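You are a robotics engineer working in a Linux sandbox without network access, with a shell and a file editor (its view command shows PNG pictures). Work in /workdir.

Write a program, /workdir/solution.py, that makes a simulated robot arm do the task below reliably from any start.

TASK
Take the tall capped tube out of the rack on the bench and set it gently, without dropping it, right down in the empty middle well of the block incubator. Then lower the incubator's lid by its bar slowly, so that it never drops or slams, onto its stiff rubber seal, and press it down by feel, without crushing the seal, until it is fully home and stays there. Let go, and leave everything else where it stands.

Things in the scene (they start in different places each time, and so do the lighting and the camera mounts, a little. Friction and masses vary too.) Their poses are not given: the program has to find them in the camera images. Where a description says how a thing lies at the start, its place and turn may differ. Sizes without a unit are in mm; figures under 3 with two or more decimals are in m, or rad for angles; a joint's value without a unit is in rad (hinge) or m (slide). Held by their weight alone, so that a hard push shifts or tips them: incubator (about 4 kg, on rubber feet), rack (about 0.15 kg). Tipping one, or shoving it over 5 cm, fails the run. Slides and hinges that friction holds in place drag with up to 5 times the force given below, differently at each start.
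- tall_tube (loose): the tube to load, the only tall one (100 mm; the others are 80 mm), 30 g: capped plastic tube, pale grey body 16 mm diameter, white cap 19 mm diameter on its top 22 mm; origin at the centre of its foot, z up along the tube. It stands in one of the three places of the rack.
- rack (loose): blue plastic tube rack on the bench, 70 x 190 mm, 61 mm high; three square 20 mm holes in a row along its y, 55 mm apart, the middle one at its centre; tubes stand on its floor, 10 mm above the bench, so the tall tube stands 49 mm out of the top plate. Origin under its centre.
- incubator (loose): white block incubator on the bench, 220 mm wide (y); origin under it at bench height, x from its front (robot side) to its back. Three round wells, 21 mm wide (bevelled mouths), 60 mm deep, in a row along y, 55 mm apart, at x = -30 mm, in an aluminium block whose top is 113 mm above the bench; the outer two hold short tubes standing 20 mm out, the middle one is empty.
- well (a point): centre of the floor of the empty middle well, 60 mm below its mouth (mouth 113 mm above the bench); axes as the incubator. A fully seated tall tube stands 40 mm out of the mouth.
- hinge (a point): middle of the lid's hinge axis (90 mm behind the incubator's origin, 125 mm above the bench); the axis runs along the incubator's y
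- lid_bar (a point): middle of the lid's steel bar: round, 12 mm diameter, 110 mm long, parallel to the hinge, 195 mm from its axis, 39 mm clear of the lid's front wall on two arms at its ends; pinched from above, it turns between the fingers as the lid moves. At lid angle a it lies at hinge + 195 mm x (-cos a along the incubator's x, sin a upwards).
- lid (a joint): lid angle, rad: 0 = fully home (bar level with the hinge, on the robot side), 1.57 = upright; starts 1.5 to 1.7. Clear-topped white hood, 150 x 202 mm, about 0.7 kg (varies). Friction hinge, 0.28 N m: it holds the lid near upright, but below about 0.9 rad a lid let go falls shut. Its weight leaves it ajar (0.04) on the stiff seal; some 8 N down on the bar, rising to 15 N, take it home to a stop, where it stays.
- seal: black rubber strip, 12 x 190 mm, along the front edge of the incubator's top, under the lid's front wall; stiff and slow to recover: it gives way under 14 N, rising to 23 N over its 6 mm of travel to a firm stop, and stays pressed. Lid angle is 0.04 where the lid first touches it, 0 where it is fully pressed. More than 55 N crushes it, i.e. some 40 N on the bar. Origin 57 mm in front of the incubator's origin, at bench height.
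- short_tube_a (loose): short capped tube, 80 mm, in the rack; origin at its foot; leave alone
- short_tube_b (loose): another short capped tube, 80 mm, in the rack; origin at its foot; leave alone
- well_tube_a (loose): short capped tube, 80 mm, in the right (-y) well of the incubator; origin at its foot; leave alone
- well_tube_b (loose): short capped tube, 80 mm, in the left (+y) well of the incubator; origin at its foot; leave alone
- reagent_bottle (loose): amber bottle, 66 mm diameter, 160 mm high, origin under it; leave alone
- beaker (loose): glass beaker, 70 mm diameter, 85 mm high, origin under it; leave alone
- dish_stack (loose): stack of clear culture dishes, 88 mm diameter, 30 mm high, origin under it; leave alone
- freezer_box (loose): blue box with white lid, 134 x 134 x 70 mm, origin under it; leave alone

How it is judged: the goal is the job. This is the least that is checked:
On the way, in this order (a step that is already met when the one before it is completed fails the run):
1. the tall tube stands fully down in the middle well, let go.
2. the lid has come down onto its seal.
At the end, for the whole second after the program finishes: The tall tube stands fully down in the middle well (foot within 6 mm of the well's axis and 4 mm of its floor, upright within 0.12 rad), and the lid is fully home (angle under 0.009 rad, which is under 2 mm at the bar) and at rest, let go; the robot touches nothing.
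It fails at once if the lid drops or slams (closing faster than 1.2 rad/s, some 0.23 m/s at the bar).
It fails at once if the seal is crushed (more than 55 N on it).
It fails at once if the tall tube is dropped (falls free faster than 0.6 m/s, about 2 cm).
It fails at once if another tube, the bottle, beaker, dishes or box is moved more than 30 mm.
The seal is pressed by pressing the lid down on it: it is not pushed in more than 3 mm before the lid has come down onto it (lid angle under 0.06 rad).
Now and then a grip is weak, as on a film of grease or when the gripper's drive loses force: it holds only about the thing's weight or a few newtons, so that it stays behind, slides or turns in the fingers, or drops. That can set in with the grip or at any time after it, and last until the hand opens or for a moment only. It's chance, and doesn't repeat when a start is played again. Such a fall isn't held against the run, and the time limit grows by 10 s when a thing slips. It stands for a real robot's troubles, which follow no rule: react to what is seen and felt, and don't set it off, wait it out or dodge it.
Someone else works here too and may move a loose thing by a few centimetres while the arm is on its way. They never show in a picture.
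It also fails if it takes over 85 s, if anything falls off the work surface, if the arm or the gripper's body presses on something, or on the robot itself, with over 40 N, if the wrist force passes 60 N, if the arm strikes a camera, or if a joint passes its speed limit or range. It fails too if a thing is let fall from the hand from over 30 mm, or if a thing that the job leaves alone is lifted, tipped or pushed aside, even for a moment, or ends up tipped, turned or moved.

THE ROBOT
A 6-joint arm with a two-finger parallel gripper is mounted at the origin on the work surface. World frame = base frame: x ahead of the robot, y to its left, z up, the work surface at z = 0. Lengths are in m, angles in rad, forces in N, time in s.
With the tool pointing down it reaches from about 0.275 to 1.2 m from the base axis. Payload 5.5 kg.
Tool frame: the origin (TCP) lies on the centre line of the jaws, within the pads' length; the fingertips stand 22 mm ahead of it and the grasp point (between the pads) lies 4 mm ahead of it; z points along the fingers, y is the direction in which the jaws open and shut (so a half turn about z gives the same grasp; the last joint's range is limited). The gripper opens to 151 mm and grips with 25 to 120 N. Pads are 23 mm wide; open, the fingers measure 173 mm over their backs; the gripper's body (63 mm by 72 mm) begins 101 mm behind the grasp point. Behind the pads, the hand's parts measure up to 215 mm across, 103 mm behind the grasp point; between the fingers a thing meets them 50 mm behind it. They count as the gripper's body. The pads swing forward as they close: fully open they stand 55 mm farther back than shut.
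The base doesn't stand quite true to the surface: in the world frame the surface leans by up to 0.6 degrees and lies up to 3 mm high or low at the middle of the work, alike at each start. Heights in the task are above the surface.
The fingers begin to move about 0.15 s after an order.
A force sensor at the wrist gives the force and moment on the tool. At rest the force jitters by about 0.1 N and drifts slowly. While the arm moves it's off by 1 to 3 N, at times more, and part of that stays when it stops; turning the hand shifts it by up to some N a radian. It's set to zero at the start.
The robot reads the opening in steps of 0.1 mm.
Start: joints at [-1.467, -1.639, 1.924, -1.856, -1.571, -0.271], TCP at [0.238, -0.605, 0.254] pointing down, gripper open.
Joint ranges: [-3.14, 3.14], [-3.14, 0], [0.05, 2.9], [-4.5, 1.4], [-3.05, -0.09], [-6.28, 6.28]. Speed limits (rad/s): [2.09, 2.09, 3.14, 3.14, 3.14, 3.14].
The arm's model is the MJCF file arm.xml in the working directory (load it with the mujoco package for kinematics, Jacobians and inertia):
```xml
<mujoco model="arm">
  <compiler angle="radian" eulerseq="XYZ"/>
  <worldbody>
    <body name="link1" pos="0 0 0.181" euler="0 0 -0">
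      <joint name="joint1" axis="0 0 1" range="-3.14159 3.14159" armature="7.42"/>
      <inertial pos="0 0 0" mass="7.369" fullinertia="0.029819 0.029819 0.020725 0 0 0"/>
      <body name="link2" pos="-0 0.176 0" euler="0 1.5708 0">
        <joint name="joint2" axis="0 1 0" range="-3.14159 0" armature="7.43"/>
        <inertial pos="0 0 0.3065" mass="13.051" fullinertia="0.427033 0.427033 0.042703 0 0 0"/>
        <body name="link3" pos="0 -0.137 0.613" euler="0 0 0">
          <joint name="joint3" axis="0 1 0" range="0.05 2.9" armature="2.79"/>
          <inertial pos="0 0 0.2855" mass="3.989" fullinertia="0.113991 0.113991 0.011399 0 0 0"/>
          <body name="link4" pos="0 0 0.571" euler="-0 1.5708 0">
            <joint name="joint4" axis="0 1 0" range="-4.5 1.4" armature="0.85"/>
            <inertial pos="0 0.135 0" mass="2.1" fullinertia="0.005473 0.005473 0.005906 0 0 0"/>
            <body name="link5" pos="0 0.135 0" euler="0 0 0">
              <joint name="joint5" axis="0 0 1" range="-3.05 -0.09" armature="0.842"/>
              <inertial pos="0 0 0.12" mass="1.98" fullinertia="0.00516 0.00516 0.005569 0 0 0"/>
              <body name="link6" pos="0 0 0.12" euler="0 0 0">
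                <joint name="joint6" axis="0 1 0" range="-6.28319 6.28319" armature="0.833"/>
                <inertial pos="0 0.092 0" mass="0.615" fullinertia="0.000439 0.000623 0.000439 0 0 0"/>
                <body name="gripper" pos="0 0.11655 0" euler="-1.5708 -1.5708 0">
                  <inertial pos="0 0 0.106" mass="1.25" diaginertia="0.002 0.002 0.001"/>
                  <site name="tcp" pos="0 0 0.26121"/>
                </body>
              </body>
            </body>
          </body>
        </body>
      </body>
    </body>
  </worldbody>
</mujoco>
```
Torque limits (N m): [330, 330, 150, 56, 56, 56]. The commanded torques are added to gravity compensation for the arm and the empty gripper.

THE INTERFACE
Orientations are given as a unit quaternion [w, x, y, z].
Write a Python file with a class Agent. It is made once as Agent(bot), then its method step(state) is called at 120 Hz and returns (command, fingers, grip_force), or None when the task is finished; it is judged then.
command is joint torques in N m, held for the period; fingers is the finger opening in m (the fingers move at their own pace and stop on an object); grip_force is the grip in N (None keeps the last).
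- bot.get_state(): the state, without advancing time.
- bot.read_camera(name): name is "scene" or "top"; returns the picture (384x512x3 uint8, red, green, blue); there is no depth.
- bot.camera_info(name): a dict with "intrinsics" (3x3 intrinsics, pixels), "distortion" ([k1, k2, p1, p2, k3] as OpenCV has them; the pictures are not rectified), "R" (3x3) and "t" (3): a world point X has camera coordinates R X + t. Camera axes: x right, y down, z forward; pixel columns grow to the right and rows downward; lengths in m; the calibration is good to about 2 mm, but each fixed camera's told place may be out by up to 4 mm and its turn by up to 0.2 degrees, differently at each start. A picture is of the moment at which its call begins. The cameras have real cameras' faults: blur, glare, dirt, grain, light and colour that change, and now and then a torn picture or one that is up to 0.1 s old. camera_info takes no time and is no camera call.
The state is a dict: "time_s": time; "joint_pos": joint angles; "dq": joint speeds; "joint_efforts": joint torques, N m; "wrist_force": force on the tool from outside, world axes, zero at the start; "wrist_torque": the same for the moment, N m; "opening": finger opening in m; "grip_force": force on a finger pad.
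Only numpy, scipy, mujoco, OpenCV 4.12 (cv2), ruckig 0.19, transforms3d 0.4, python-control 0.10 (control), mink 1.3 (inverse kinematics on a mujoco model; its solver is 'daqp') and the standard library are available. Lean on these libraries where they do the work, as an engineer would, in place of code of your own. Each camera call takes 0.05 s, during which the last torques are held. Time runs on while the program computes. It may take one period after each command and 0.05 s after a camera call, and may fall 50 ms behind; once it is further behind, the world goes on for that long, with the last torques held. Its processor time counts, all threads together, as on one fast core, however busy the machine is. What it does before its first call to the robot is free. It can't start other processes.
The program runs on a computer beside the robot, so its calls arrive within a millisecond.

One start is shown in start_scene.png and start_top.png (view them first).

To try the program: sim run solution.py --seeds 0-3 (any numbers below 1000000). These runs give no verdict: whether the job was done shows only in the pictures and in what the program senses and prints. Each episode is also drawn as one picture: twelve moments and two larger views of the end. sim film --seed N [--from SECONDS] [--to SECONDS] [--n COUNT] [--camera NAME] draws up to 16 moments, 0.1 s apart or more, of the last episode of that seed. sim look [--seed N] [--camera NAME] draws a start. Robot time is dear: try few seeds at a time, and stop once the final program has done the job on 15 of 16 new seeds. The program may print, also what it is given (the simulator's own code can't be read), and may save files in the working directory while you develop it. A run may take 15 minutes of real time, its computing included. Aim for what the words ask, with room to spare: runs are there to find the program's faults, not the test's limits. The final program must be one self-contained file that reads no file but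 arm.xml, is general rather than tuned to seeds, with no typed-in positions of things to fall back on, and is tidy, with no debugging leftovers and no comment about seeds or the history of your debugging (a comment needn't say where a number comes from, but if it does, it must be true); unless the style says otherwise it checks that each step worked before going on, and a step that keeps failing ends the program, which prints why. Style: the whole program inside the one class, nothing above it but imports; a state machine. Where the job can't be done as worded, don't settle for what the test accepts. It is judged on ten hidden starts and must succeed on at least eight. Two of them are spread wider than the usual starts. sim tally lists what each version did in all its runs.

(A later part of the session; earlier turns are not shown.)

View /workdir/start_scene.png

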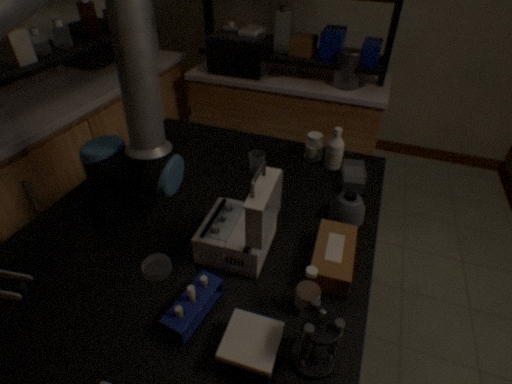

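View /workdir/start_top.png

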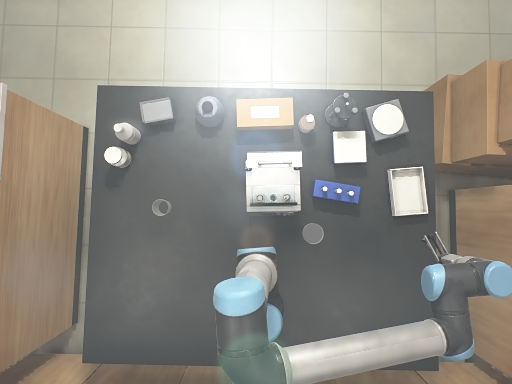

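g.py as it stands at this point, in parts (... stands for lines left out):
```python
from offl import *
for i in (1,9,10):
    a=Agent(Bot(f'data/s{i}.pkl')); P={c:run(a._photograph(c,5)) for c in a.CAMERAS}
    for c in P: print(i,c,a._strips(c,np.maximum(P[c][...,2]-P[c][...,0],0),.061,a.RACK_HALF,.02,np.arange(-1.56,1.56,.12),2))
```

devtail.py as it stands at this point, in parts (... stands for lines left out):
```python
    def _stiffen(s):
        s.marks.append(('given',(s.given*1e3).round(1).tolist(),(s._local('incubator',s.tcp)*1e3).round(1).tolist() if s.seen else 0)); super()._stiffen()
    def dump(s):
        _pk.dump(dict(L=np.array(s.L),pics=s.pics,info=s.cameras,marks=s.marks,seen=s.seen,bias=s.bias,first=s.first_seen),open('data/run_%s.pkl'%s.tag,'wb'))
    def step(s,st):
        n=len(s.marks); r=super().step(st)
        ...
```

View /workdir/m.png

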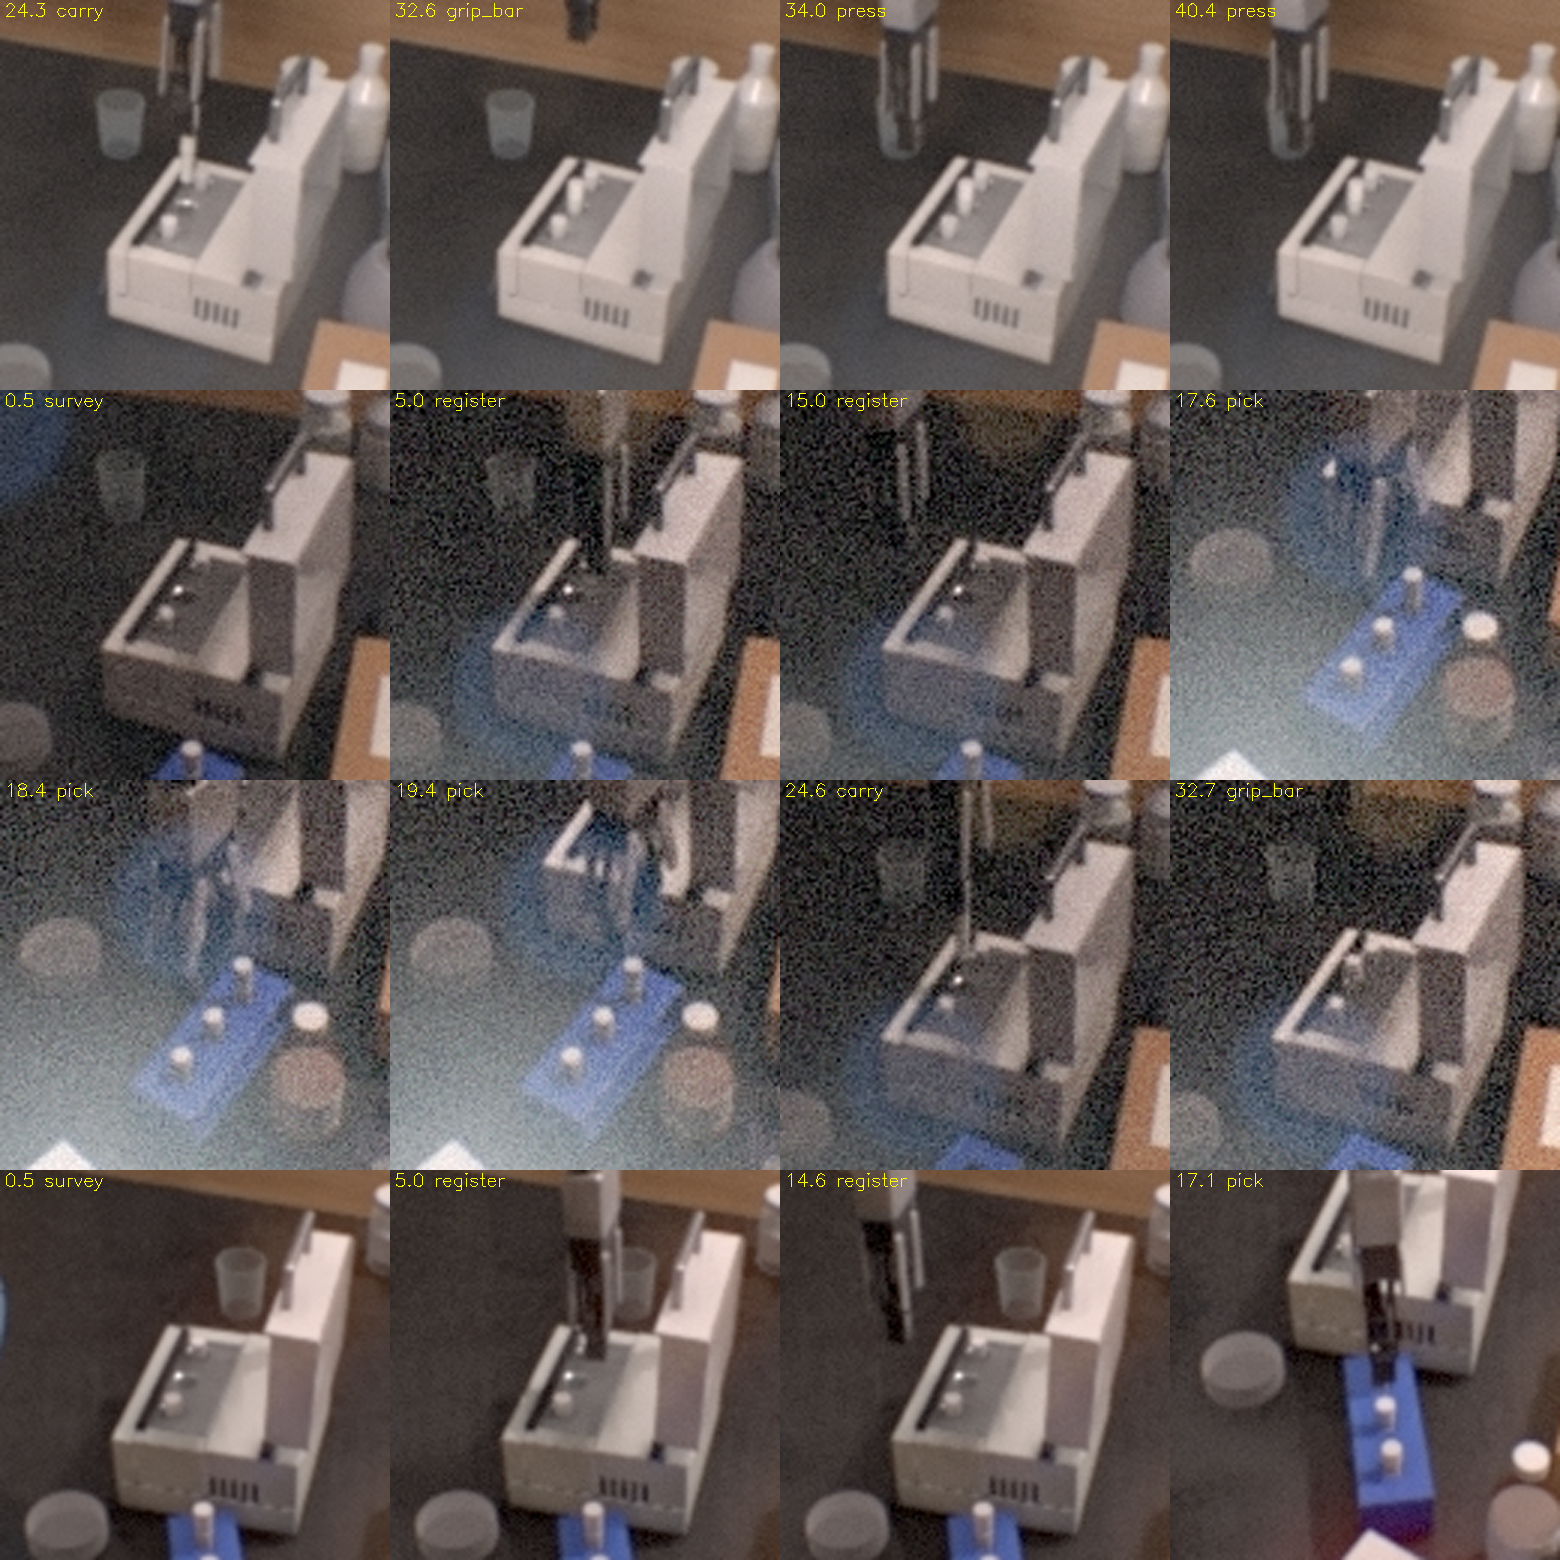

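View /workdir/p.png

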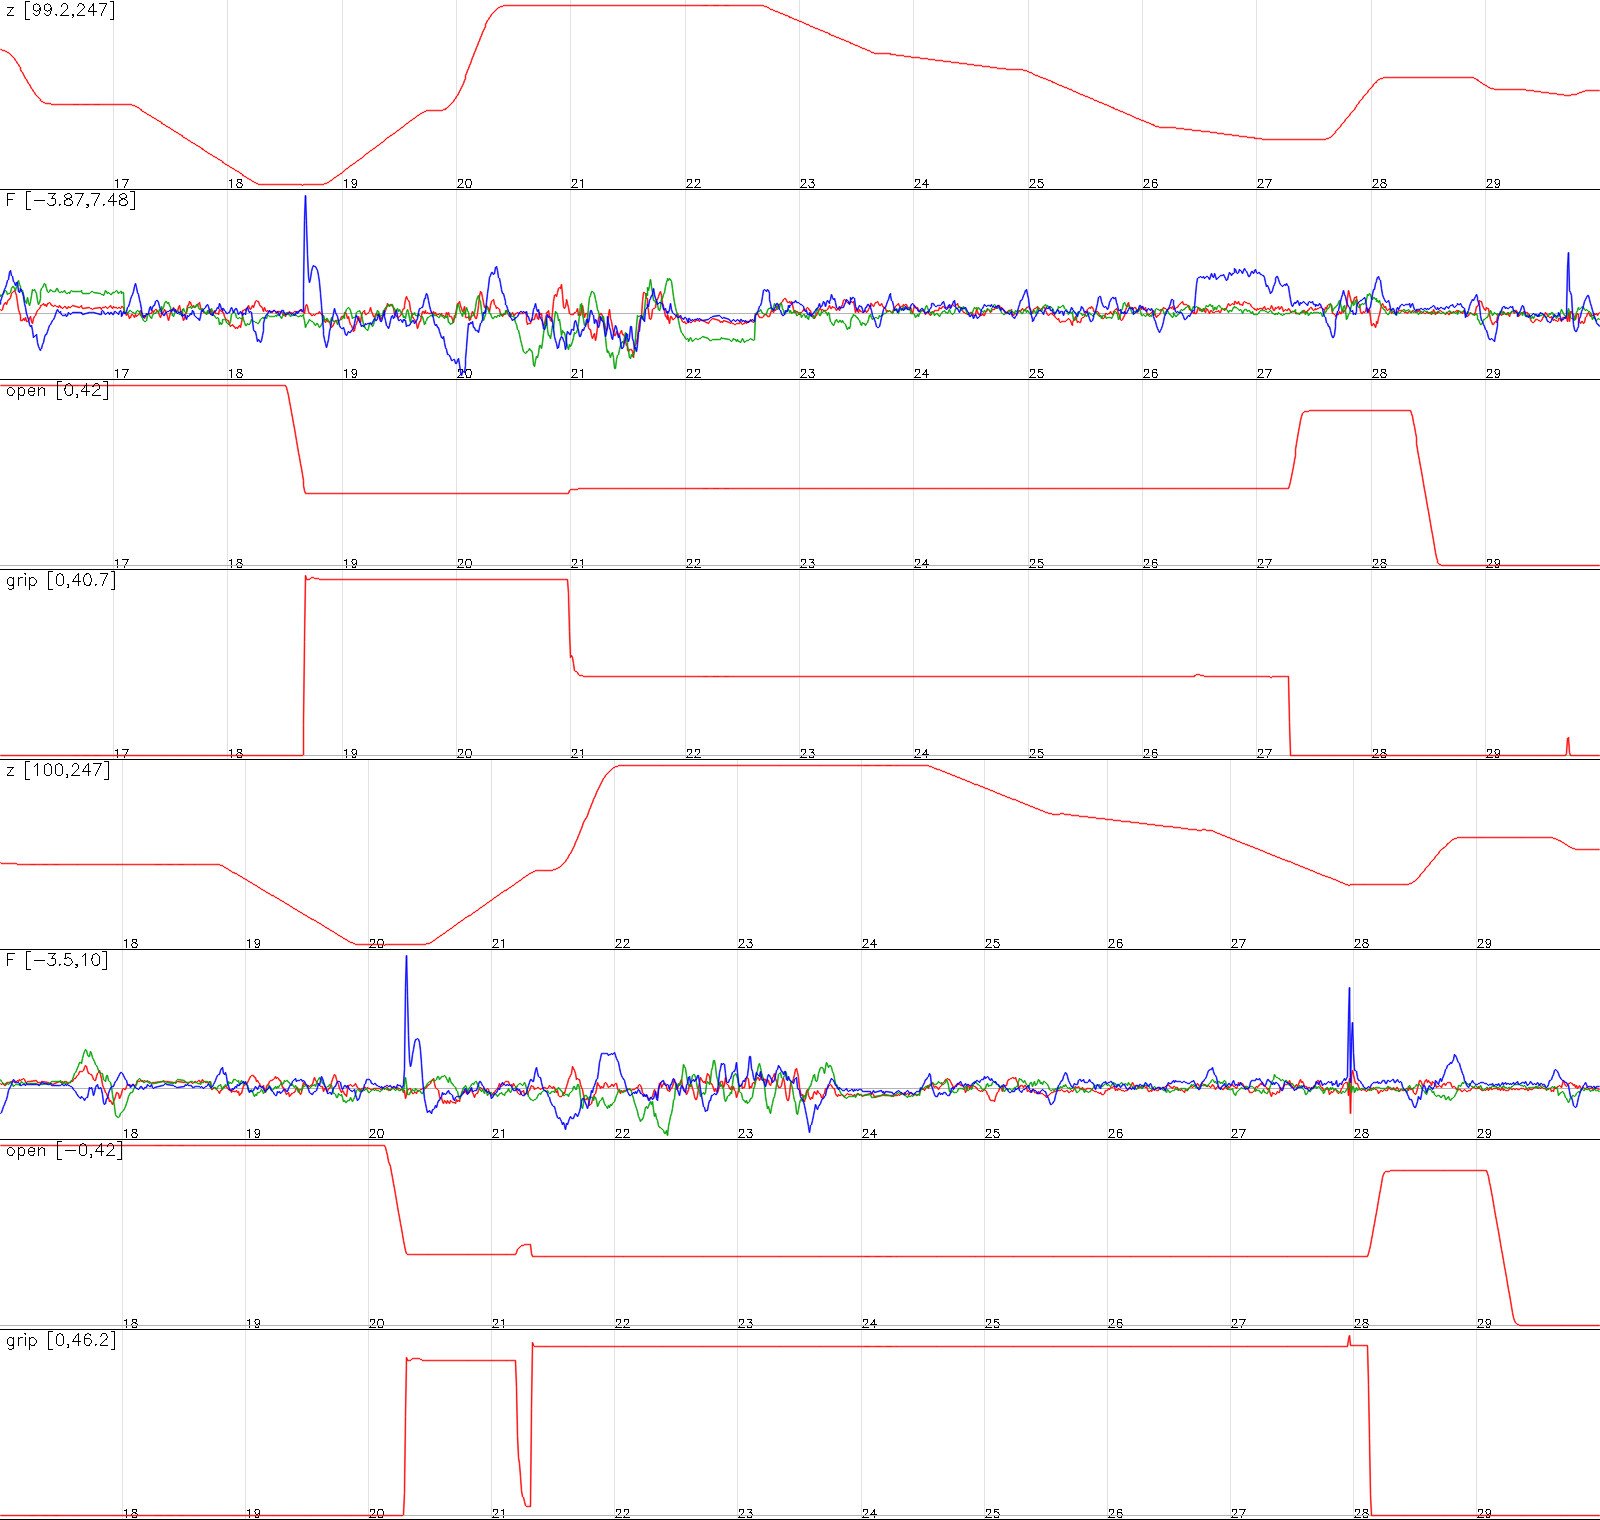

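```bash
cd /workdir; cp solution.py v1_solution.py; cat > e5.py <<'E'
from ed import *
between('        self.first_pictures = {}','        self.visits = {}','''        self.registered = ()    # the cameras that have been corrected by touch
        self.bench = 0.0
        self.first_pictures = {}
        self.pictures = {}
        self.surveyed = {}      # thing -> camera -> pose at the last survey
        self.seen = {}          # thing -> latest pose according to the scene camera
        self.bias = {}          # thing -> true pose less the scene camera's
        self.slot = None        # y of the tall tube in the rack
        self.hold = None        # hand pose about the foot of the upright tube, incubator's axes
        self.lid_angle = np.pi / 2
        self.lid_range = self.LID_START

''')
between('    def _state_survey','    # ------------------------------------------------------------------ frames','''    def _state_survey(self):
        """Look at the bench with both cameras, with the arm out of the way."""
        yield from self._travel(self.park)
        for camera in self.CAMERAS:
            self.pictures[camera] = yield from self._photograph(camera, 5)
        if not (yield from self._locate("rack")):
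            return self._because("cannot find the rack", "survey")
        caps = self._tall_caps(self.pictures["scene"])
        if self.registered:
            return "pick" if caps[self.SLOTS.index(self.slot)] > 0.5 else "retrieve"

        if not (yield from self._locate("incubator")):
            return self._because("cannot find the incubator", "survey")
        if caps.max() < np.median(caps) + 0.2:
            return self._because("cannot tell which tube is the tall one", "survey")
        self.slot = self.SLOTS[caps.argmax()]
        self.lid_angle = self._measure_lid(self.pictures, self.surveyed["incubator"])
        self.first_pictures = dict(self.pictures)
        return "register"

    def _state_register(self):
        """Touch the incubator's block, side and front, and correct the cameras by that."""
        self.fingers = 0.0
        side = -np.sign(self._local("incubator", self._pose("rack")[:3])[1])
        level = self.DECK + self.TIP
        block = (self.WELL_X + 0.028, 0)
        yield from self._travel(self._hand("incubator", (self.SEAL_X, 0, level + 0.075)))
        yield from self._track("incubator")

        flank, nose = side * (self.SIDE + self.TIP_HALF[1]), self.FRONT - self.TIP_HALF[0]
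        wide = flank + side * 0.016
        touches = (     # waypoints, expected contact, direction, margin
            ([(*block, level + 0.035)], (*block, level), (0, 0, -1), 0.008),
            ([(*block, level + 0.035), (self.WELL_X, wide, level + 0.035)],
             (self.WELL_X, flank, level - 0.011), (0, -side, 0), 0.016),
            ([(self.FRONT, wide, level + 0.015), (nose - 0.013, 0, level + 0.015)],
             (nose, 0, level - 0.011), (1, 0, 0), 0.013))
        for waypoints, point, direction, margin in touches:
            for waypoint in waypoints:
                yield from self._move(self._hand("incubator", waypoint))
            error = yield from self._touch(point, direction, margin)
            if error is None:
                return self._because("the incubator is not where it was seen", "survey")
            self.bias["incubator"][:3] += error
        yield from self._rise(self.TRAVEL_HEIGHT)

        if (yield from self._track("incubator")):
            return self._because("the incubator moved while it was measured", "register")
        self._correct_cameras()
        if not (yield from self._locate("rack")):
            return self._because("cannot find the rack", "survey")
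        return "pick"

    def _state_pick(self):
        """Grip the tall tube by its cap and draw it out of the rack."""
        self.fingers, self.grip = self.TUBE_OPENING, self.TUBE_GRIP
        hover = (0, self.slot, self.TRAVEL_HEIGHT)
        yield from self._travel(self._hand("rack", hover))
        if (yield from self._track("rack")):
            return self._because("the rack does not stay in its place", "pick")

        grasp = self._hand("rack", (0, self.slot, self.RACK_FLOOR + self.GRIP_HEIGHT))
        yield from self._move(grasp + (0, 0, 0.045, 0, 0))
        if (yield from self._track("rack")):
            return self._because("the rack does not stay in its place", "pick")
        yield from self._tare()
        if (yield from self._move(grasp, 0.05, stop_force=3.5)):
            return self._because("met something on the way down to the tube", "survey")
        yield from self._set_fingers(0.0)
        if not self._holds(self.CAP_DIAMETER):
            yield from self._set_fingers(self.TUBE_OPENING)
            return self._because("the fingers missed the cap", "survey")
        self.hold = np.array([0, 0, self.GRIP_HEIGHT, 0, 0])
        yield from self._rise(grasp[2] + self.RACK_TOP, 0.07)
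        if not self._holds(self.CAP_DIAMETER):
            return self._because("the tube stayed behind", "survey")
        return "carry"

    def _state_retrieve(self):
        """Pick up a fallen tube by its cap, with the hand leaning so that it can turn it upright."""
        tube = yield from self._find_fallen_tube()
        if tube is None:
            return self._because("cannot find the tall tube", "survey")
        self.grip = self.TUBE_GRIP
        for yaw in (tube[3], tube[3] - np.copysign(np.pi, tube[3])):
            cap = self._world(np.r_[tube[:3], yaw], (self.CAP_CENTRE - self.TUBE_LENGTH / 2, 0, 0))
            reach = self._lean(self.LEAN) @ (0, 0, self.TIP)
            grasp = np.r_[cap + self._turn(yaw) @ reach, yaw, self.LEAN]
            if not self._reachable(grasp):
                continue
            self.fingers = self.TUBE_OPENING + 0.008
            yield from self._travel(grasp + (0, 0, 0.04, 0, 0))
            yield from self._tare()
            yield from self._move(grasp - (0, 0, 0.02, 0, 0), 0.025, stop_force=3.5)
            yield from self._rise(self.tcp[2] + 0.004)
            yield from self._set_fingers(0.0)
            if abs(self.sensed["opening"] + self.PAD_GIVE - self.CAP_DIAMETER) < 0.0015:
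                offset = self._lean(-np.pi / 2) @ (reach + (self.CAP_CENTRE, 0, -0.002))
                self.hold = np.r_[self._turn(self.LEANING_YAW) @ offset, self.LEANING_YAW, self.LEAN - np.pi / 2]
                yield from self._rise(self.tcp[2] + 0.03, 0.1)
                return "carry"
            yield from self._set_fingers(self.TUBE_OPENING)
        return self._because("cannot get hold of the fallen tube's cap", "survey")

    def _state_carry(self):
        """Bring the tube over the well, high enough for one that has slid in the fingers."""
        above = self._over_well(0.045)
        if self.hold[4]:    # a fallen tube is turned upright above the lid
            height = self.HINGE_Z + self.BAR_REACH + 0.05
            yield from self._rise(height)
            yield from self._move(np.r_[self.tcp[:2], height, self.plan.current_position[3], 0])
            yield from self._move(np.r_[above[:2] - self._turn(self._pose("incubator")[3])[:2, 0] * 0.03,
                                        height, above[3], 0])
        else:
            yield from self._rise(above[2], 0.3)
        yield from self._move(above, 0.3)
        if (yield from self._track("incubator")):
            yield from self._move(self._over_well(0.045), 0.3)
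        if not self._holds(self.CAP_DIAMETER):
            return self._because("lost the tube on the way", "check_tube")
        return "insert"

    def _state_insert(self):
        """Lower the tube until it is felt to stand on the well's floor, and let go."""
        down = (0, 0, -1)
        for shift in (0, 0.005, -0.005, 0.010, -0.010):     # it may have swung between the pads
            aside = np.r_[shift * self._turn(self._over_well(0)[3])[:, 0], 0, 0]
            yield from self._move(np.r_[self._over_well(0)[:2], self.tcp[2], self._over_well(0)[3:]] + aside)
            yield from self._tare()
            self.mobility = np.diag([0.0015, 0.0015, 0])
            for height, speed in ((0.005, 0.04), (-0.006, 0.015), (0.006 - self.WELL_DEPTH, 0.035),
                                  (-0.006 - self.WELL_DEPTH, self.TOUCH_SPEED)):
                goal = self._over_well(height) + aside
                if goal[2] < self.tcp[2] and (yield from self._move(goal, speed, 3.0, down)):
                    # Early contact is the floor only if it also stands a firmer push.
                    if height < -self.WELL_DEPTH or (yield from self._move(goal, 0.008, 9.0, down)):
                        break
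            self._stiffen()
            if not self._holds(self.CAP_DIAMETER) or self.tcp[2] < self._over_well(-0.02)[2]:
                yield from self._set_fingers(self.TUBE_OPENING)
                return "check_tube"
            yield from self._rise(self.tcp[2] + 0.01, 0.05)
        return self._because("the tube does not go into the well", "carry")

    def _state_check_tube(self):
        """Feel for the top of the cap: its height tells whether the tube is right down."""
        top = np.array([self.WELL_X, 0, self.DECK - self.WELL_DEPTH + self.TUBE_LENGTH + self.TIP])
        above = self._hand("incubator", top + (0, 0, 0.015))
        yield from self._rise(above[2], 0.12)
        yield from self._move(above)
        yield from self._set_fingers(0.0)
        error = yield from self._touch(top, (0, 0, -1), 0.005)
        if error is None or abs(error[2]) > 0.003:
            return self._because("the tube does not stand in the well", "survey")
        return "grip_bar"

    def _state_grip_bar(self):
        """Pinch the lid's bar from above."""
        safe = self._at_bar(np.pi / 2)[2] + self.TIP + 0.035
        yield from self._rise(safe)
        self.fingers, self.grip = self.BAR_OPENING, self.BAR_GRIP
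        yield from self._travel(self._at_bar(self.lid_angle) + (0, 0, self.TIP + 0.035, 0, 0), safe)
        if (yield from self._track("incubator")):
            return self._because("the incubator does not stay in its place", "grip_bar")
        yield from self._tare()
        if (yield from self._move(self._at_bar(self.lid_angle), 0.06, stop_force=5.0)):
            return self._because("met something on the way down to the bar", "check_lid")
        self.mobility = np.diag([0.002, 0.002, 0.001])
        yield from self._set_fingers(0.0)
        self._stiffen()
        if not self._holds(2 * self.BAR_RADIUS):
            yield from self._set_fingers(self.sensed["opening"] + 0.008)
            self.lid_range = (0, self.LID_START[1])
            return self._because("the fingers missed the bar", "check_lid")
        if self.lid_angle > 0.8:
            reach = self.HINGE_X - self._local("incubator", self.tcp)[0]
            self.lid_angle = np.arccos(reach / self.BAR_REACH)
        return "lower_lid"

    def _state_lower_lid(self):
        """Lead the bar round the hinge until the seal is felt to carry the lid, and let go."""
        turn = self._turn(self._pose("incubator")[3])
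        start = self._at_bar(self.lid_angle)
        self.given = (self.plan.current_position - start)[:3]
        self.plan.current_position = start
        rate = drag = 0.0
        on_seal = False
        while not on_seal and self.lid_angle > -0.01 and self._holds(2 * self.BAR_RADIUS):
            rate = min(rate + 0.8 * self.DT, np.clip(1.6 * (self.lid_angle - 0.08), 0.06, 0.42))
            self.lid_angle -= rate * self.DT
            tangent = turn @ (np.sin(self.lid_angle), 0, np.cos(self.lid_angle))
            self.mobility = 0.0004 * (np.eye(3) - np.outer(tangent, tangent))
            self._place(self._at_bar(self.lid_angle))
            yield
            load = self._force() @ tangent
            drag += (load - drag) * self.DT / 0.8
            on_seal = self.lid_angle < 0.22 and load > drag + 5
            if np.linalg.norm(self._force()) > 25:
                break
        self._stiffen()
        yield from self._set_fingers(0.018)
        yield from self._rise(self.tcp[2] + 0.06, 0.12)
        if not on_seal:
            self.lid_range = (0, self.lid_angle + 0.25)
            return self._because("did not feel the lid land on the seal", "check_lid")
        self.lid_angle = self.AJAR
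        return "press"

    def _state_check_lid(self):
        """Look how far open the lid is."""
        yield from self._rise(self.tcp[2] + 0.06)
        picture = yield from self._photograph("scene", 5)
        self.lid_angle = self._measure_lid({"scene": picture}, {"scene": self.seen["incubator"]})
        return "grip_bar" if self.lid_angle > self.NEARLY_SHUT else "press"

    def _state_press(self):
        """Press on the bar with the shut fingertips until it stops, then feel that it stays."""
        top = np.array([self.HINGE_X - self.BAR_REACH, 0, self.HINGE_Z + self.BAR_RADIUS + self.TIP])
        self.fingers, self.grip = 0.0, self.TUBE_GRIP
        yield from self._travel(self._hand("incubator", top + (0, 0, 0.06)))
        if (yield from self._track("incubator")):
            return self._because("the incubator does not stay in its place", "press")

        gap = self.BAR_REACH * max(self.lid_angle, self.AJAR) + 0.004
        yield from self._tare()
        yield from self._move(self._hand("incubator", top + (0, 0, gap)), 0.06, stop_force=5.0)
        beyond = self._hand("incubator", top - (0, 0, 0.006))
        self.mobility = np.diag([0.0005, 0.0005, 0])
        yield from self._move(beyond, 0.008, stop_force=12.0)
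        stopped = yield from self._move(beyond, 0.004, self.PRESS_FORCE, along=(0, 0, -1))
        yield from self._wait(0.3)
        self._stiffen()
        yield from self._rise(self.tcp[2] + 0.004, 0.015)
        if not stopped:
            self.lid_range = (self.NEARLY_SHUT, self.LID_START[1])
            return self._because("found no bar to press on", "check_lid")
        error = yield from self._touch(top, (0, 0, -1), 0.004)
        if error is None or error[2] > 0.6 * self.HOME * self.BAR_REACH:
            return self._because("the lid did not stay home", "press")
        return "finish"

    def _state_finish(self):
        yield from self._rise(self.tcp[2] + 0.08)
        print(f"Done after {self.sensed['time_s']:.1f} s: tube seated, lid home.")

    def _state_failed(self):
        self._stiffen()
        yield from self._wait(0.3)
        print("Giving up:", self.trouble)

''')
sub('''    def _world(self''','''    @staticmethod
    def _lean(pitch):
        return Rotation.from_euler("y", pitch).as_matrix()

    def _world(self''')
sub('''        return self._hand("incubator", (self.WELL_X, 0, self.DECK + self.GRIP_HEIGHT + height))
''','''        return self._hand("incubator", self.hold[:3] + (self.WELL_X, 0, self.DECK + height), *self.hold[3:])

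    def _reachable(self, hand):
        wrist = self._world(hand, self._lean(hand[4]) @ (0, 0, self.WRIST))
        return 0.23 < np.linalg.norm(wrist[:2]) < 1.1
''')
sub('''    TOUCH_SPEED =''','''    WRIST = 0.378               # the wrist's centre behind the TCP
    PAD_GIVE = 0.002            # a gripped thing reads this much thinner than it is
    TRAVEL_HEIGHT = 0.21
    TUBE_OPENING, BAR_OPENING = 0.034, 0.050
    TUBE_GRIP, BAR_GRIP, TIGHT_GRIP = 40.0, 25.0, 70.0
    TOUCH_SPEED =''')
sub('    SHORT_LENGTH = 0.080\n    CAP_DIAMETER = 0.019\n','    SHORT_LENGTH = 0.080\n    TUBE_RADIUS = 0.008\n    CAP_DIAMETER = 0.019\n    CAP_CENTRE = 0.089\n')
sub('    NEARLY_SHUT, AJAR, HOME = 0.15,','    LID_START = (1.4, 1.8)\n    NEARLY_SHUT, AJAR, HOME = 0.2,')
sub('return -0.0065 < self.sensed["opening"] - width < 0.003     # the pads give by 2 mm','return abs(self.sensed["opening"] + self.PAD_GIVE - width) < 0.006')
sub('''        self.coasting = False
        while True:''','''        self.coasting = False
        self._mind_grip()
        while True:''')
sub('''    def _set_fingers''','''    def _mind_grip(self):
        """Grips harder when the force of a grip that had taken hold sags."""
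        pinching = self.fingers == 0 and self.sensed["opening"] > 0.004
        self.peak_grip = max(self.peak_grip, self.sensed["grip_force"]) if pinching else 0.0
        if self.peak_grip > 0.9 * self.grip and self.sensed["grip_force"] < 0.6 * self.grip:
            self.grip = self.TIGHT_GRIP

    def _set_fingers''')
sub('''self.sensed["opening"], 40.0
''','''self.sensed["opening"], self.TUBE_GRIP
        self.peak_grip = 0.0
''')
between('    def _travel','    def _touch','''    def _travel(self, goal, height=TRAVEL_HEIGHT):
        """Goes up, across above the things on the bench, and down to the goal."""
        here = np.array(self.plan.current_position)
        if self.seen.get("incubator") is not None:
            path = self._local("incubator", np.linspace(here[:3], goal[:3], 30))
            room = 0.22 if here[4] or goal[4] else 0.06
            if np.any(np.all(np.abs(path[:, :2] - (self.HINGE_X + 0.02, 0))
                             < (0.04 + room, self.LID_SIDE + room), axis=1)):
                height = max(height, self.HINGE_Z + self.BAR_REACH + 0.05)
        yield from self._rise(height)
        yield from self._move(np.r_[goal[:2], max(height, goal[2]), goal[3:]])
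        yield from self._move(goal)

''')
# vision
between('    @staticmethod\n    def _gradients','        smooth =','''    @staticmethod
    def _gradients(picture, thing):
        """Channels: d/du of brightness and blueness, then d/dv of both."""
        mix = np.array([[0.1 if thing == "rack" else 0.33] * 3, [-0.7, 0, 0.7]])
''')
sub('''        else:
            front, back, y, z =''','''        elif thing == "tube":
            sight = (self._eye(camera) - pose[:3]) @ self._turn(pose[3])
            across = np.cross(sight, (1, 0, 0))
            across *= self.TUBE_RADIUS / np.linalg.norm(across)
            end = np.array([self.TUBE_LENGTH / 2, 0, 0])
            lines = [[end + across, end - across, -end - across, -end + across, end + across]]
        else:
            front, back, y, z =''')
s=open('solution.py').read(); s=s[:s.index('    def _strips')]+'''    def _strips(self, images, height, half, rim, yaws, count):
        """The best (response, pose) pairs of a bright level rectangle, over all the work area.

        With images from several cameras, it has to show in all of them.
        """
        cell = 0.005
        x, y = np.meshgrid(np.arange(0.15, 0.95, cell), np.arange(-0.75, 0.75, cell), indexing="ij")
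        places = np.dstack([x, y, np.full_like(x, self.bench + height)])
        plans = [self._sample(image, self._project(camera, places)) for camera, image in images.items()]
        size = 2 * int(np.hypot(half[0] + rim, half[1] + rim) / cell) + 1
        fine = (np.arange(3 * size) - (3 * size - 1) / 2) * cell / 3
        grid = np.dstack(np.meshgrid(fine, fine, indexing="ij"))
        responses = []
        for yaw in yaws:
            beyond = np.abs(grid @ self._turn(yaw)[:2, :2]) - half
            beyond = np.maximum(beyond[..., 0], beyond[..., 1])
            inner, outer = beyond < 0, (beyond >= 0) & (beyond < rim)
            kernel = cv2.resize(np.float32(inner / inner.sum() - outer / outer.sum()) * 9, (size, size),
                                interpolation=cv2.INTER_AREA)
            responses.append(np.prod([np.maximum(cv2.filter2D(plan, -1, kernel), 0) for plan in plans], axis=0))
        responses = np.array(responses)
        pixels = self._project("scene", places)
        in_view = np.all((pixels > 0) & (pixels < self.pictures["scene"].shape[1::-1]), axis=2)
        best = responses.max(axis=0) * in_view
        strips = []
        for _ in range(count):
            i, j = np.unravel_index(best.argmax(), best.shape)
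            strips.append((best[i, j], np.r_[places[i, j], yaws[responses[:, i, j].argmax()]]))
            best[np.hypot(x - x[i, j], y - y[i, j]) < 0.08] = 0
        return strips

    def _guesses(self, thing, camera):
        """Rough poses of the rack, from its blue, or of the incubator, from its black seal."""
        picture = self.pictures[camera]
        if thing == "rack":
            blue = np.maximum(picture[..., 2] - picture[..., 0], 0)
            strips = self._strips({camera: blue}, self.RACK_TOP, self.RACK_HALF, 0.02,
                                  np.arange(-1.56, 1.56, 0.12), 2)
            origin = (0, 0, -self.RACK_TOP)
        else:
            dark = cv2.morphologyEx(picture[..., 1], cv2.MORPH_BLACKHAT, np.ones((7, 7)))
            strips = self._strips({camera: dark}, self.SEAL_TOP, self.SEAL_HALF, 0.012,
                                  np.arange(-1.0, 1.01, 0.0625), 2)
            origin = (-self.SEAL_X, 0, -self.SEAL_TOP)
        return [np.r_[self._world(pose, origin), pose[3]] for _, pose in strips]

    def _locate(self, thing):
        """Finds the rack or the incubator in the survey's pictures. Returns whether it did."""
        gradients = {camera: self._gradients(picture, thing) for camera, picture in self.pictures.items()}
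        found, best = None, 0.0
        for camera in self.CAMERAS:
            yield from self._coast()
            for guess in self._guesses(thing, camera):
                yield from self._coast()
                scene, score, contrast = self._fit(thing, "scene", gradients["scene"], guess, 0.045, 0.4)
                top, top_score, top_contrast = self._fit(thing, "top", gradients["top"], scene, 0.036, 0.08)
                poses = {"scene": scene}
                if top_contrast > 2.0 and np.all(np.abs(top - scene) < (0.02, 0.028, 1, 0.06)):
                    poses["top"] = top      # unless glare has wiped it out of that picture
                    score += top_score
                if contrast > self.CLEAR_FIT and score > best:
                    found, best = poses, score
        if found:
            self.surveyed[thing], self.seen[thing] = found, found["scene"]
            self.bias[thing] = self._triangulate(thing, found) - found["scene"]
        return found is not None

    def _track(self, thing):
        """Looks whether a thing has been moved, and if two pictures agree on that, follows it."""
        old, fits = self.seen[thing], []
        tolerance = (0.003, 0.003, 1, 0.05) if thing == "rack" else (0.005, 0.006, 1, 0.06)
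        for count in (3, 5):
            picture = yield from self._photograph("scene", count)
            yield from self._coast()
            gradients = self._gradients(picture, thing)
            pose, score, contrast = self._fit(thing, "scene", gradients, old, 0.07, 0.32)
            unmoved = self._edge_scores("scene", gradients, self._world(old, self._edges(thing, "scene", old)))[0]
            yield from self._wait(0.05)
            if contrast < self.CLEAR_FIT or score < 1.15 * unmoved or np.all(np.abs(pose - old) < tolerance):
                return False
            fits.append(pose)
        if np.any(np.abs(fits[0] - fits[1]) > 2 * np.array(tolerance)):
            return False
        print(f"The {thing} has been moved by {1000 * np.linalg.norm(pose[:2] - old[:2]):.0f} mm.")
        self.seen[thing] = pose
        return True

    def _find_fallen_tube(self):
        """The pose of the middle of a lying tube that the first pictures lack, x towards its cap."""
        news = {}
        for camera, picture in self.pictures.items():
            now, before = (cv2.morphologyEx(np.log(cv2.GaussianBlur(image[..., 0], (0, 0), 0.8) + 20),
                                            cv2.MORPH_TOPHAT, np.ones((13, 13)))
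                           for image in (picture, self.first_pictures[camera]))
            news[camera] = np.maximum(now - cv2.dilate(before, np.ones((3, 3))), 0)
        strips = []
        for level in (0, self.RACK_TOP, self.DECK):
            yield from self._coast()
            strips += self._strips(news, level + self.TUBE_RADIUS, (self.TUBE_LENGTH / 2, self.TUBE_RADIUS),
                                   0.012, np.arange(-1.55, 1.56, 0.1), 1)
        response, guess = max(strips, key=lambda strip: strip[0])
        if response < 0.003:
            return None
        poses = {camera: self._fit("tube", camera, self._gradients(picture, "tube"), guess, 0.009, 0.12)[0]
                 for camera, picture in self.pictures.items()}
        ends = [[(end * x, y, 0) for x in np.linspace(0.03, 0.047, 6) for y in np.linspace(-0.012, 0.012, 9)]
                for end in (1, -1)]
        ahead, behind = sum(self._sample(news[camera], self._project(camera, self._world(pose, ends))).sum(axis=1)
                            for camera, pose in poses.items())
        tube = self._triangulate("tube", poses)
        if behind > ahead:
            tube[3] -= np.copysign(np.pi, tube[3])
        return tube

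    def _landmark(self, thing):
        """The point of a thing that its edges pin down best."""
        return np.array({"rack": (0, 0, self.RACK_TOP), "incubator": (self.WELL_X, 0, self.DECK),
                         "tube": (0, 0, 0)}[thing])

    def _sight_line(self, thing, camera, pose):
        line = self._world(pose, self._landmark(thing)) - self._eye(camera)
        return line / np.linalg.norm(line)

    def _triangulate(self, thing, poses):
        """One pose from the cameras' poses of a thing, and the height that those assume."""
        landmark = self._landmark(thing)
        weight = 1.0 if self.registered else 2.0
        rows, values = [[(0, 0, weight)]], [[weight * (poses["scene"][2] + landmark[2])]]
        for camera, pose in poses.items():
            if camera in (self.registered or self.CAMERAS):
                line = self._sight_line(thing, camera, pose)
                rows.append(np.eye(3) - np.outer(line, line))
                values.append(rows[-1] @ self._eye(camera))
        point = np.linalg.lstsq(np.vstack(rows), np.concatenate(values), rcond=None)[0]
        yaw = poses.get("top", poses["scene"])[3]
        return np.r_[point - self._turn(yaw) @ landmark, yaw]

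    def _correct_cameras(self):
        """Turns each camera's model so that it sees the incubator where it was felt."""
        poses = self.surveyed["incubator"]
        shift = np.r_[self.bias["incubator"][:3], 0]
        felt = poses["scene"] + self.bias["incubator"]
        for camera, pose in poses.items():
            error = np.cross(self._sight_line("incubator", camera, felt), self._sight_line("incubator", camera, pose))
            turn = self.cameras[camera]["R"] @ Rotation.from_rotvec(error).as_matrix()
            self.cameras[camera] = dict(self.cameras[camera], R=turn, t=-turn @ self._eye(camera))
        self.seen["incubator"] = self.seen["incubator"] + shift
        self.bias["incubator"] -= shift
        self.bench, self.registered = felt[2], tuple(poses)

    def _tall_caps(self, picture):
        """Per hole of the rack, how clearly a cap shows at the tall tube's height (short caps = 1)."""
        red = np.log(picture[..., 0] + 8)
        spots = cv2.GaussianBlur(red, (0, 0), 1.5) - cv2.GaussianBlur(red, (0, 0), 4.0)
        play = (-0.002, 0, 0.002)
        tops = [[(dx, slot + dy, self.RACK_FLOOR + length) for dx in play for dy in play]
                for length in (self.TUBE_LENGTH, self.SHORT_LENGTH) for slot in self.SLOTS]
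        scores = self._sample(spots, self._project("scene", self._world(self.seen["rack"], tops))).max(axis=1)
        return scores[:3] / max(np.median(scores[3:]), 0.02)

    def _measure_lid(self, pictures, poses):
        """The angle, within `lid_range`, at which the lid's outline fits the pictures best."""
        angles = np.arange(*self.lid_range, 0.01)
        scores = np.zeros(len(angles))
        for camera, pose in poses.items():
            gradients = self._gradients(pictures[camera], "incubator")
            near_side = np.sign(self._local("incubator", self._eye(camera))[1])
            scores += [self._edge_scores(camera, gradients, self._world(pose, self._lid_edges(angle, near_side)))[0]
                       for angle in angles]
        return angles[scores.argmax()]
'''
open('solution.py','w').write(s)
sub('gradients, edges, shifts):','gradients, edges, shifts=((0, 0),)):')
sub('if self.seen.get("incubator") is not None:','if "incubator" in self.seen:')
E
python e5.py; sed -i 's/first=s.first_seen/first=s.surveyed/; s/info=s.cameras/info={c:s.bot.camera_info(c) for c in s.CAMERAS}/' devtail.py
cat > offl2.py <<'E'
from offl import *
import os
for i in map(int,sys.argv[1:]):
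    b=Bot('data/s0.pkl')
    if os.path.exists(f'data/r{i}.pkl'):
        D=pickle.load(open(f'data/r{i}.pkl','rb')); b.info=D['info']; pics=[(t,st,c,p.astype('f')) for t,st,c,p in D['pics']]
    else:
        b=Bot(f'data/s{i}.pkl'); a=Agent(b); pics=[(0,'survey',c,run(a._photograph(c,5))) for c in a.CAMERAS]
    a=Agent(b); a.pictures={c:p for t,st,c,p in pics[:2]}
    ok=[run(a._locate(th)) for th in ('rack','incubator')]
    print(i,[len(v) for v in a.surveyed.values()],a._pose('rack'),a._pose('incubator'),'caps',a._tall_caps(a.pictures['scene']),'lid',np.array([a._measure_lid(a.pictures,{c:a.surveyed['incubator'][c] for c in cs}) for cs in (['scene'],['top'],a.CAMERAS)]))
    o=[]
    for t,st,c,p in pics[2:]:
        if c!='scene' or st=='survey': continue
        th='rack' if st=='pick' else 'incubator'; a.lid_angle=.04 if st in('press','check_lid') and i!=12 else 1.57
        g=a._gradients(p,th); old=a.seen[th]; pose,sc,con=a._fit(th,'scene',g,old+(.0215,-.0135,0,.1),.07,.32); un=a._edge_scores('scene',g,a._world(old,a._edges(th,'scene',old)))[0]
        a.lid_range=(0,1.8)
        o.append('%s %.0f/%.0f c%.1f r%.2f'%(st[:4],np.linalg.norm((pose-old)[:2])*1e3,(pose-old)[3]*1e3,con,sc/un)+(' L%.2f'%a._measure_lid({'scene':p},{'scene':old}) if st=='press' else ''))
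    if o: print('     ',' | '.join(o))
E
python offl2.py $(seq 0 23)
```

```text
0 [2, 2] [ 0.521 -0.318 -0.     0.086] [ 0.514  0.127  0.    -0.113] caps [0.103 0.171 0.777] lid [1.62 1.64 1.63]
1 [2, 2] [ 0.396 -0.215 -0.001 -0.107] [ 0.451  0.281 -0.001  0.203] caps [ 0.194  1.456 -0.418] lid [1.58 1.62 1.6 ]
2 [2, 2] [ 0.552 -0.268  0.    -0.172] [ 0.57   0.144  0.    -0.088] caps [ 1.014 -0.011  0.014] lid [1.5  1.53 1.51]
3 [2, 2] [ 0.447 -0.378 -0.    -0.305] [ 0.489  0.155 -0.     0.086] caps [-0.028  1.03  -0.029] lid [1.6  1.64 1.62]
4 [2, 2] [ 0.453 -0.216 -0.    -0.221] [ 0.484  0.191  0.    -0.1  ] caps [ 1.103  0.017 -0.088] lid [1.59 1.62 1.6 ]
      regi 2/5 c3.1 r1.01 | regi 1/-1 c3.2 r1.00 | pick 0/1 c2.6 r1.00 | pick 0/1 c2.6 r1.00 | carr 1/-1 c3.1 r1.00 | grip 2/17 c3.1 r1.01 | pres 6/8 c2.9 r1.12 L0.00 | grip 37/8 c2.3 r1.06 | grip 37/14 c2.4 r1.09 | grip 69/-26 c2.4 r1.11
5 [2, 2] [ 0.527 -0.326 -0.001 -0.16 ] [ 0.539  0.269 -0.    -0.015] caps [ 0.102  1.15  -0.09 ] lid [1.47 1.52 1.5 ]
6 [2, 2] [ 0.455 -0.332 -0.    -0.184] [ 0.535  0.096 -0.     0.012] caps [0.972 0.064 0.112] lid [1.56 1.6  1.58]
7 [2, 2] [ 0.494 -0.349  0.     0.043] [ 0.515  0.096 -0.    -0.036] caps [ 0.026  1.117 -0.064] lid [1.58 1.59 1.58]
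8 [2, 2] [ 0.545 -0.249 -0.001 -0.089] [ 0.582  0.095 -0.001  0.141] caps [-0.065  0.972 -0.103] lid [1.57 1.59 1.58]
      regi 0/1 c3.0 r1.00 | regi 0/1 c3.0 r1.00 | pick 0/-1 c2.5 r1.00 | carr 1/2 c3.1 r1.00 | grip 0/-2 c3.1 r1.00 | chec 4/11 c2.7 r1.11 | pres 4/11 c2.7 r1.11 L0.00
9 [2, 2] [ 0.427 -0.309 -0.001 -0.357] [ 0.578  0.082  0.    -0.032] caps [-2.544 -1.373 -1.138] lid [1.59 1.63 1.62]
      regi 0/8 c2.5 r1.00 | regi 1/-5 c2.6 r1.00 | pick 21/-8 c2.6 r1.35 | pick 22/-5 c2.5 r1.37 | carr 0/-1 c2.6 r1.00 | grip 0/1 c2.7 r1.00 | chec 2/8 c2.5 r1.01 | pres 2/8 c2.5 r1.01 L0.03
10 [2, 2] [ 0.39  -0.378 -0.     0.172] [ 0.539 -0.032 -0.    -0.072] caps [-0.023  1.022 -0.001] lid [1.6  1.64 1.62]
      regi 1/-1 c2.7 r1.00 | regi 0/2 c2.8 r1.00 | pick 1/-4 c2.6 r1.00 | carr 1/2 c2.8 r1.00 | grip 1/2 c2.9 r1.00 | chec 2/17 c2.6 r1.02 | pres 2/17 c2.6 r1.03 L0.02
11 [2, 2] [ 0.355 -0.262 -0.    -0.166] [ 0.532  0.024 -0.001 -0.1  ] caps [0.964 0.013 0.004] lid [1.51 1.55 1.55]
      regi 1/2 c3.1 r1.00 | regi 1/2 c3.2 r1.00 | pick 1/-1 c2.6 r1.00 | pick 1/-1 c2.6 r1.00 | carr 0/-1 c3.2 r1.00 | grip 0/2 c3.2 r1.00 | chec 3/2 c2.9 r1.06 | pres 3/2 c2.9 r1.06 L0.01
12 [2, 2] [ 0.426 -0.379 -0.001 -0.286] [ 0.592  0.216 -0.001 -0.062] caps [ 0.002  1.017 -0.002] lid [1.5  1.54 1.52]
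      regi 1/8 c3.0 r1.00 | regi 0/1 c3.2 r1.00 | pick 0/2 c2.8 r1.00 | carr 0/5 c3.0 r1.00 | grip 0/2 c3.1 r1.00 | pres 0/2 c3.1 r1.00 L1.50 | pres 0/2 c3.1 r1.00 L1.50 | pres 0/2 c3.2 r1.00 L1.50 | pres 0/2 c3.1 r1.00 L1.50
13 [2, 2] [ 0.42  -0.29  -0.    -0.462] [ 0.552  0.056 -0.    -0.017] caps [ 1.053 -0.18  -0.163] lid [1.49 1.52 1.5 ]
      regi 1/32 c2.6 r1.00 | regi 0/1 c2.6 r1.00 | pick 0/2 c2.7 r1.00 | pick 0/2 c2.7 r1.00 | carr 0/-2 c2.5 r1.00 | grip 0/-2 c2.5 r1.00 | chec 2/36 c2.5 r1.02 | pres 2/38 c2.6 r1.03 L0.02
14 [2, 2] [ 0.486 -0.384 -0.    -0.095] [ 0.46   0.161 -0.     0.173] caps [0.06  1.044 0.021] lid [1.48 1.52 1.51]
      regi 1/8 c2.9 r1.00 | regi 0/1 c3.0 r1.00 | pick 0/-1 c2.4 r1.00 | carr 1/11 c3.0 r1.01 | grip 0/5 c3.0 r1.00 | chec 4/8 c2.8 r1.06 | pres 4/11 c2.8 r1.09 L0.09
15 [2, 2] [ 0.513 -0.359 -0.001 -0.037] [ 0.538  0.258 -0.001 -0.103] caps [-0.057  1.03  -0.012] lid [1.63 1.66 1.63]
      regi 1/-2 c2.7 r1.00 | regi 0/-2 c2.8 r1.00 | pick 1/1 c2.5 r1.00 | carr 1/-17 c2.7 r1.01 | grip 1/4 c2.8 r1.00 | chec 4/-1 c2.6 r1.07 | pres 4/8 c2.7 r1.05 L0.09
16 [2, 2] [ 0.509 -0.275  0.     0.44 ] [ 0.597  0.062 -0.    -0.015] caps [-0.097  0.981 -0.196] lid [1.57 1.59 1.58]
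      regi 1/8 c2.8 r1.00 | regi 0/-4 c2.9 r1.00 | pick 0/-5 c2.4 r1.00 | carr 1/-1 c2.8 r1.00 | grip 0/2 c2.9 r1.00 | chec 4/2 c2.8 r1.04 | pres 4/8 c2.8 r1.04 L0.00
17 [2, 2] [ 0.457 -0.212 -0.001  0.163] [ 0.574  0.062 -0.001  0.015] caps [0.172 0.157 0.741] lid [1.53 1.55 1.54]
      regi 0/14 c2.3 r1.00 | regi 0/-4 c2.2 r1.00 | pick 0/-5 c2.5 r1.00 | pick 0/1 c2.5 r1.00 | carr 0/-4 c2.4 r1.00 | grip 0/2 c2.3 r1.00 | chec 2/35 c2.3 r1.05 | pres 3/-2 c2.2 r1.03 L0.02
18 [2, 2] [ 0.502 -0.311 -0.001 -0.111] [ 0.532  0.198 -0.001 -0.094] caps [-0.04   0.969 -0.082] lid [1.57 1.62 1.62]
      regi 1/2 c2.7 r1.00 | regi 0/-2 c2.9 r1.00 | pick 1/2 c2.6 r1.00 | carr 1/-4 c2.7 r1.00 | grip 1/11 c2.8 r1.00 | chec 4/5 c2.7 r1.06 | pres 3/5 c2.7 r1.05 L0.02
19 [2, 2] [ 0.373 -0.258 -0.    -0.391] [ 0.469  0.106 -0.     0.159] caps [ 1.015 -0.139 -0.127] lid [1.52 1.55 1.54]
      regi 1/5 c3.2 r1.00 | regi 0/1 c3.3 r1.00 | pick 1/-2 c2.6 r1.00 | pick 1/-2 c2.6 r1.00 | carr 1/8 c3.2 r1.00 | grip 1/5 c3.3 r1.00 | chec 6/-5 c2.9 r1.07 | pres 6/-5 c2.9 r1.07 L0.08
20 [2, 2] [ 0.441 -0.316 -0.     0.194] [ 0.512  0.069 -0.001  0.062] caps [-0.248 -0.226  1.123] lid [1.49 1.52 1.51]
      regi 1/5 c3.0 r1.00 | regi 1/1 c3.0 r1.00 | pick 1/-11 c2.6 r1.00 | pick 2/-2 c2.6 r1.01 | carr 1/1 c3.1 r1.00 | grip 1/1 c3.1 r1.00 | chec 3/8 c2.8 r1.08 | pres 4/8 c2.8 r1.08 L0.01
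21 [2, 2] [ 0.618 -0.177 -0.    -0.255] [ 0.586  0.093 -0.    -0.093] caps [-0.02  -0.058  1.097] lid [1.51 1.53 1.52]
      regi 1/11 c2.4 r1.00 | regi 1/2 c2.6 r1.00 | pick 2/-20 c1.8 r1.01 | pick 0/-5 c1.8 r1.00 | pick 1/-14 c1.9 r1.00 | carr 0/5 c2.5 r1.00 | grip 0/8 c2.7 r1.00 | chec 1/8 c2.4 r1.01 | pres 1/5 c2.5 r1.01 L0.04
22 [2, 2] [ 0.593 -0.128  0.     0.462] [ 0.508  0.108 -0.     0.106] caps [-0.014  0.002  1.021] lid [1.58 1.61 1.6 ]
      regi 1/5 c2.7 r1.00 | regi 0/1 c2.8 r1.00 | pick 1/-2 c2.4 r1.00
23 [2, 2] [ 0.466 -0.27   0.    -0.126] [ 0.515  0.202 -0.    -0.085] caps [0.019 0.027 1.092] lid [1.61 1.64 1.63]
      regi 1/8 c3.0 r1.00 | regi 0/5 c3.1 r1.00 | pick 0/-8 c2.2 r1.00 | pick 1/-2 c2.3 r1.00 | carr 1/2 c3.0 r1.00 | grip 1/11 c3.1 r1.00 | chec 3/11 c2.9 r1.05 | pres 3/11 c2.9 r1.05 L0.01
```

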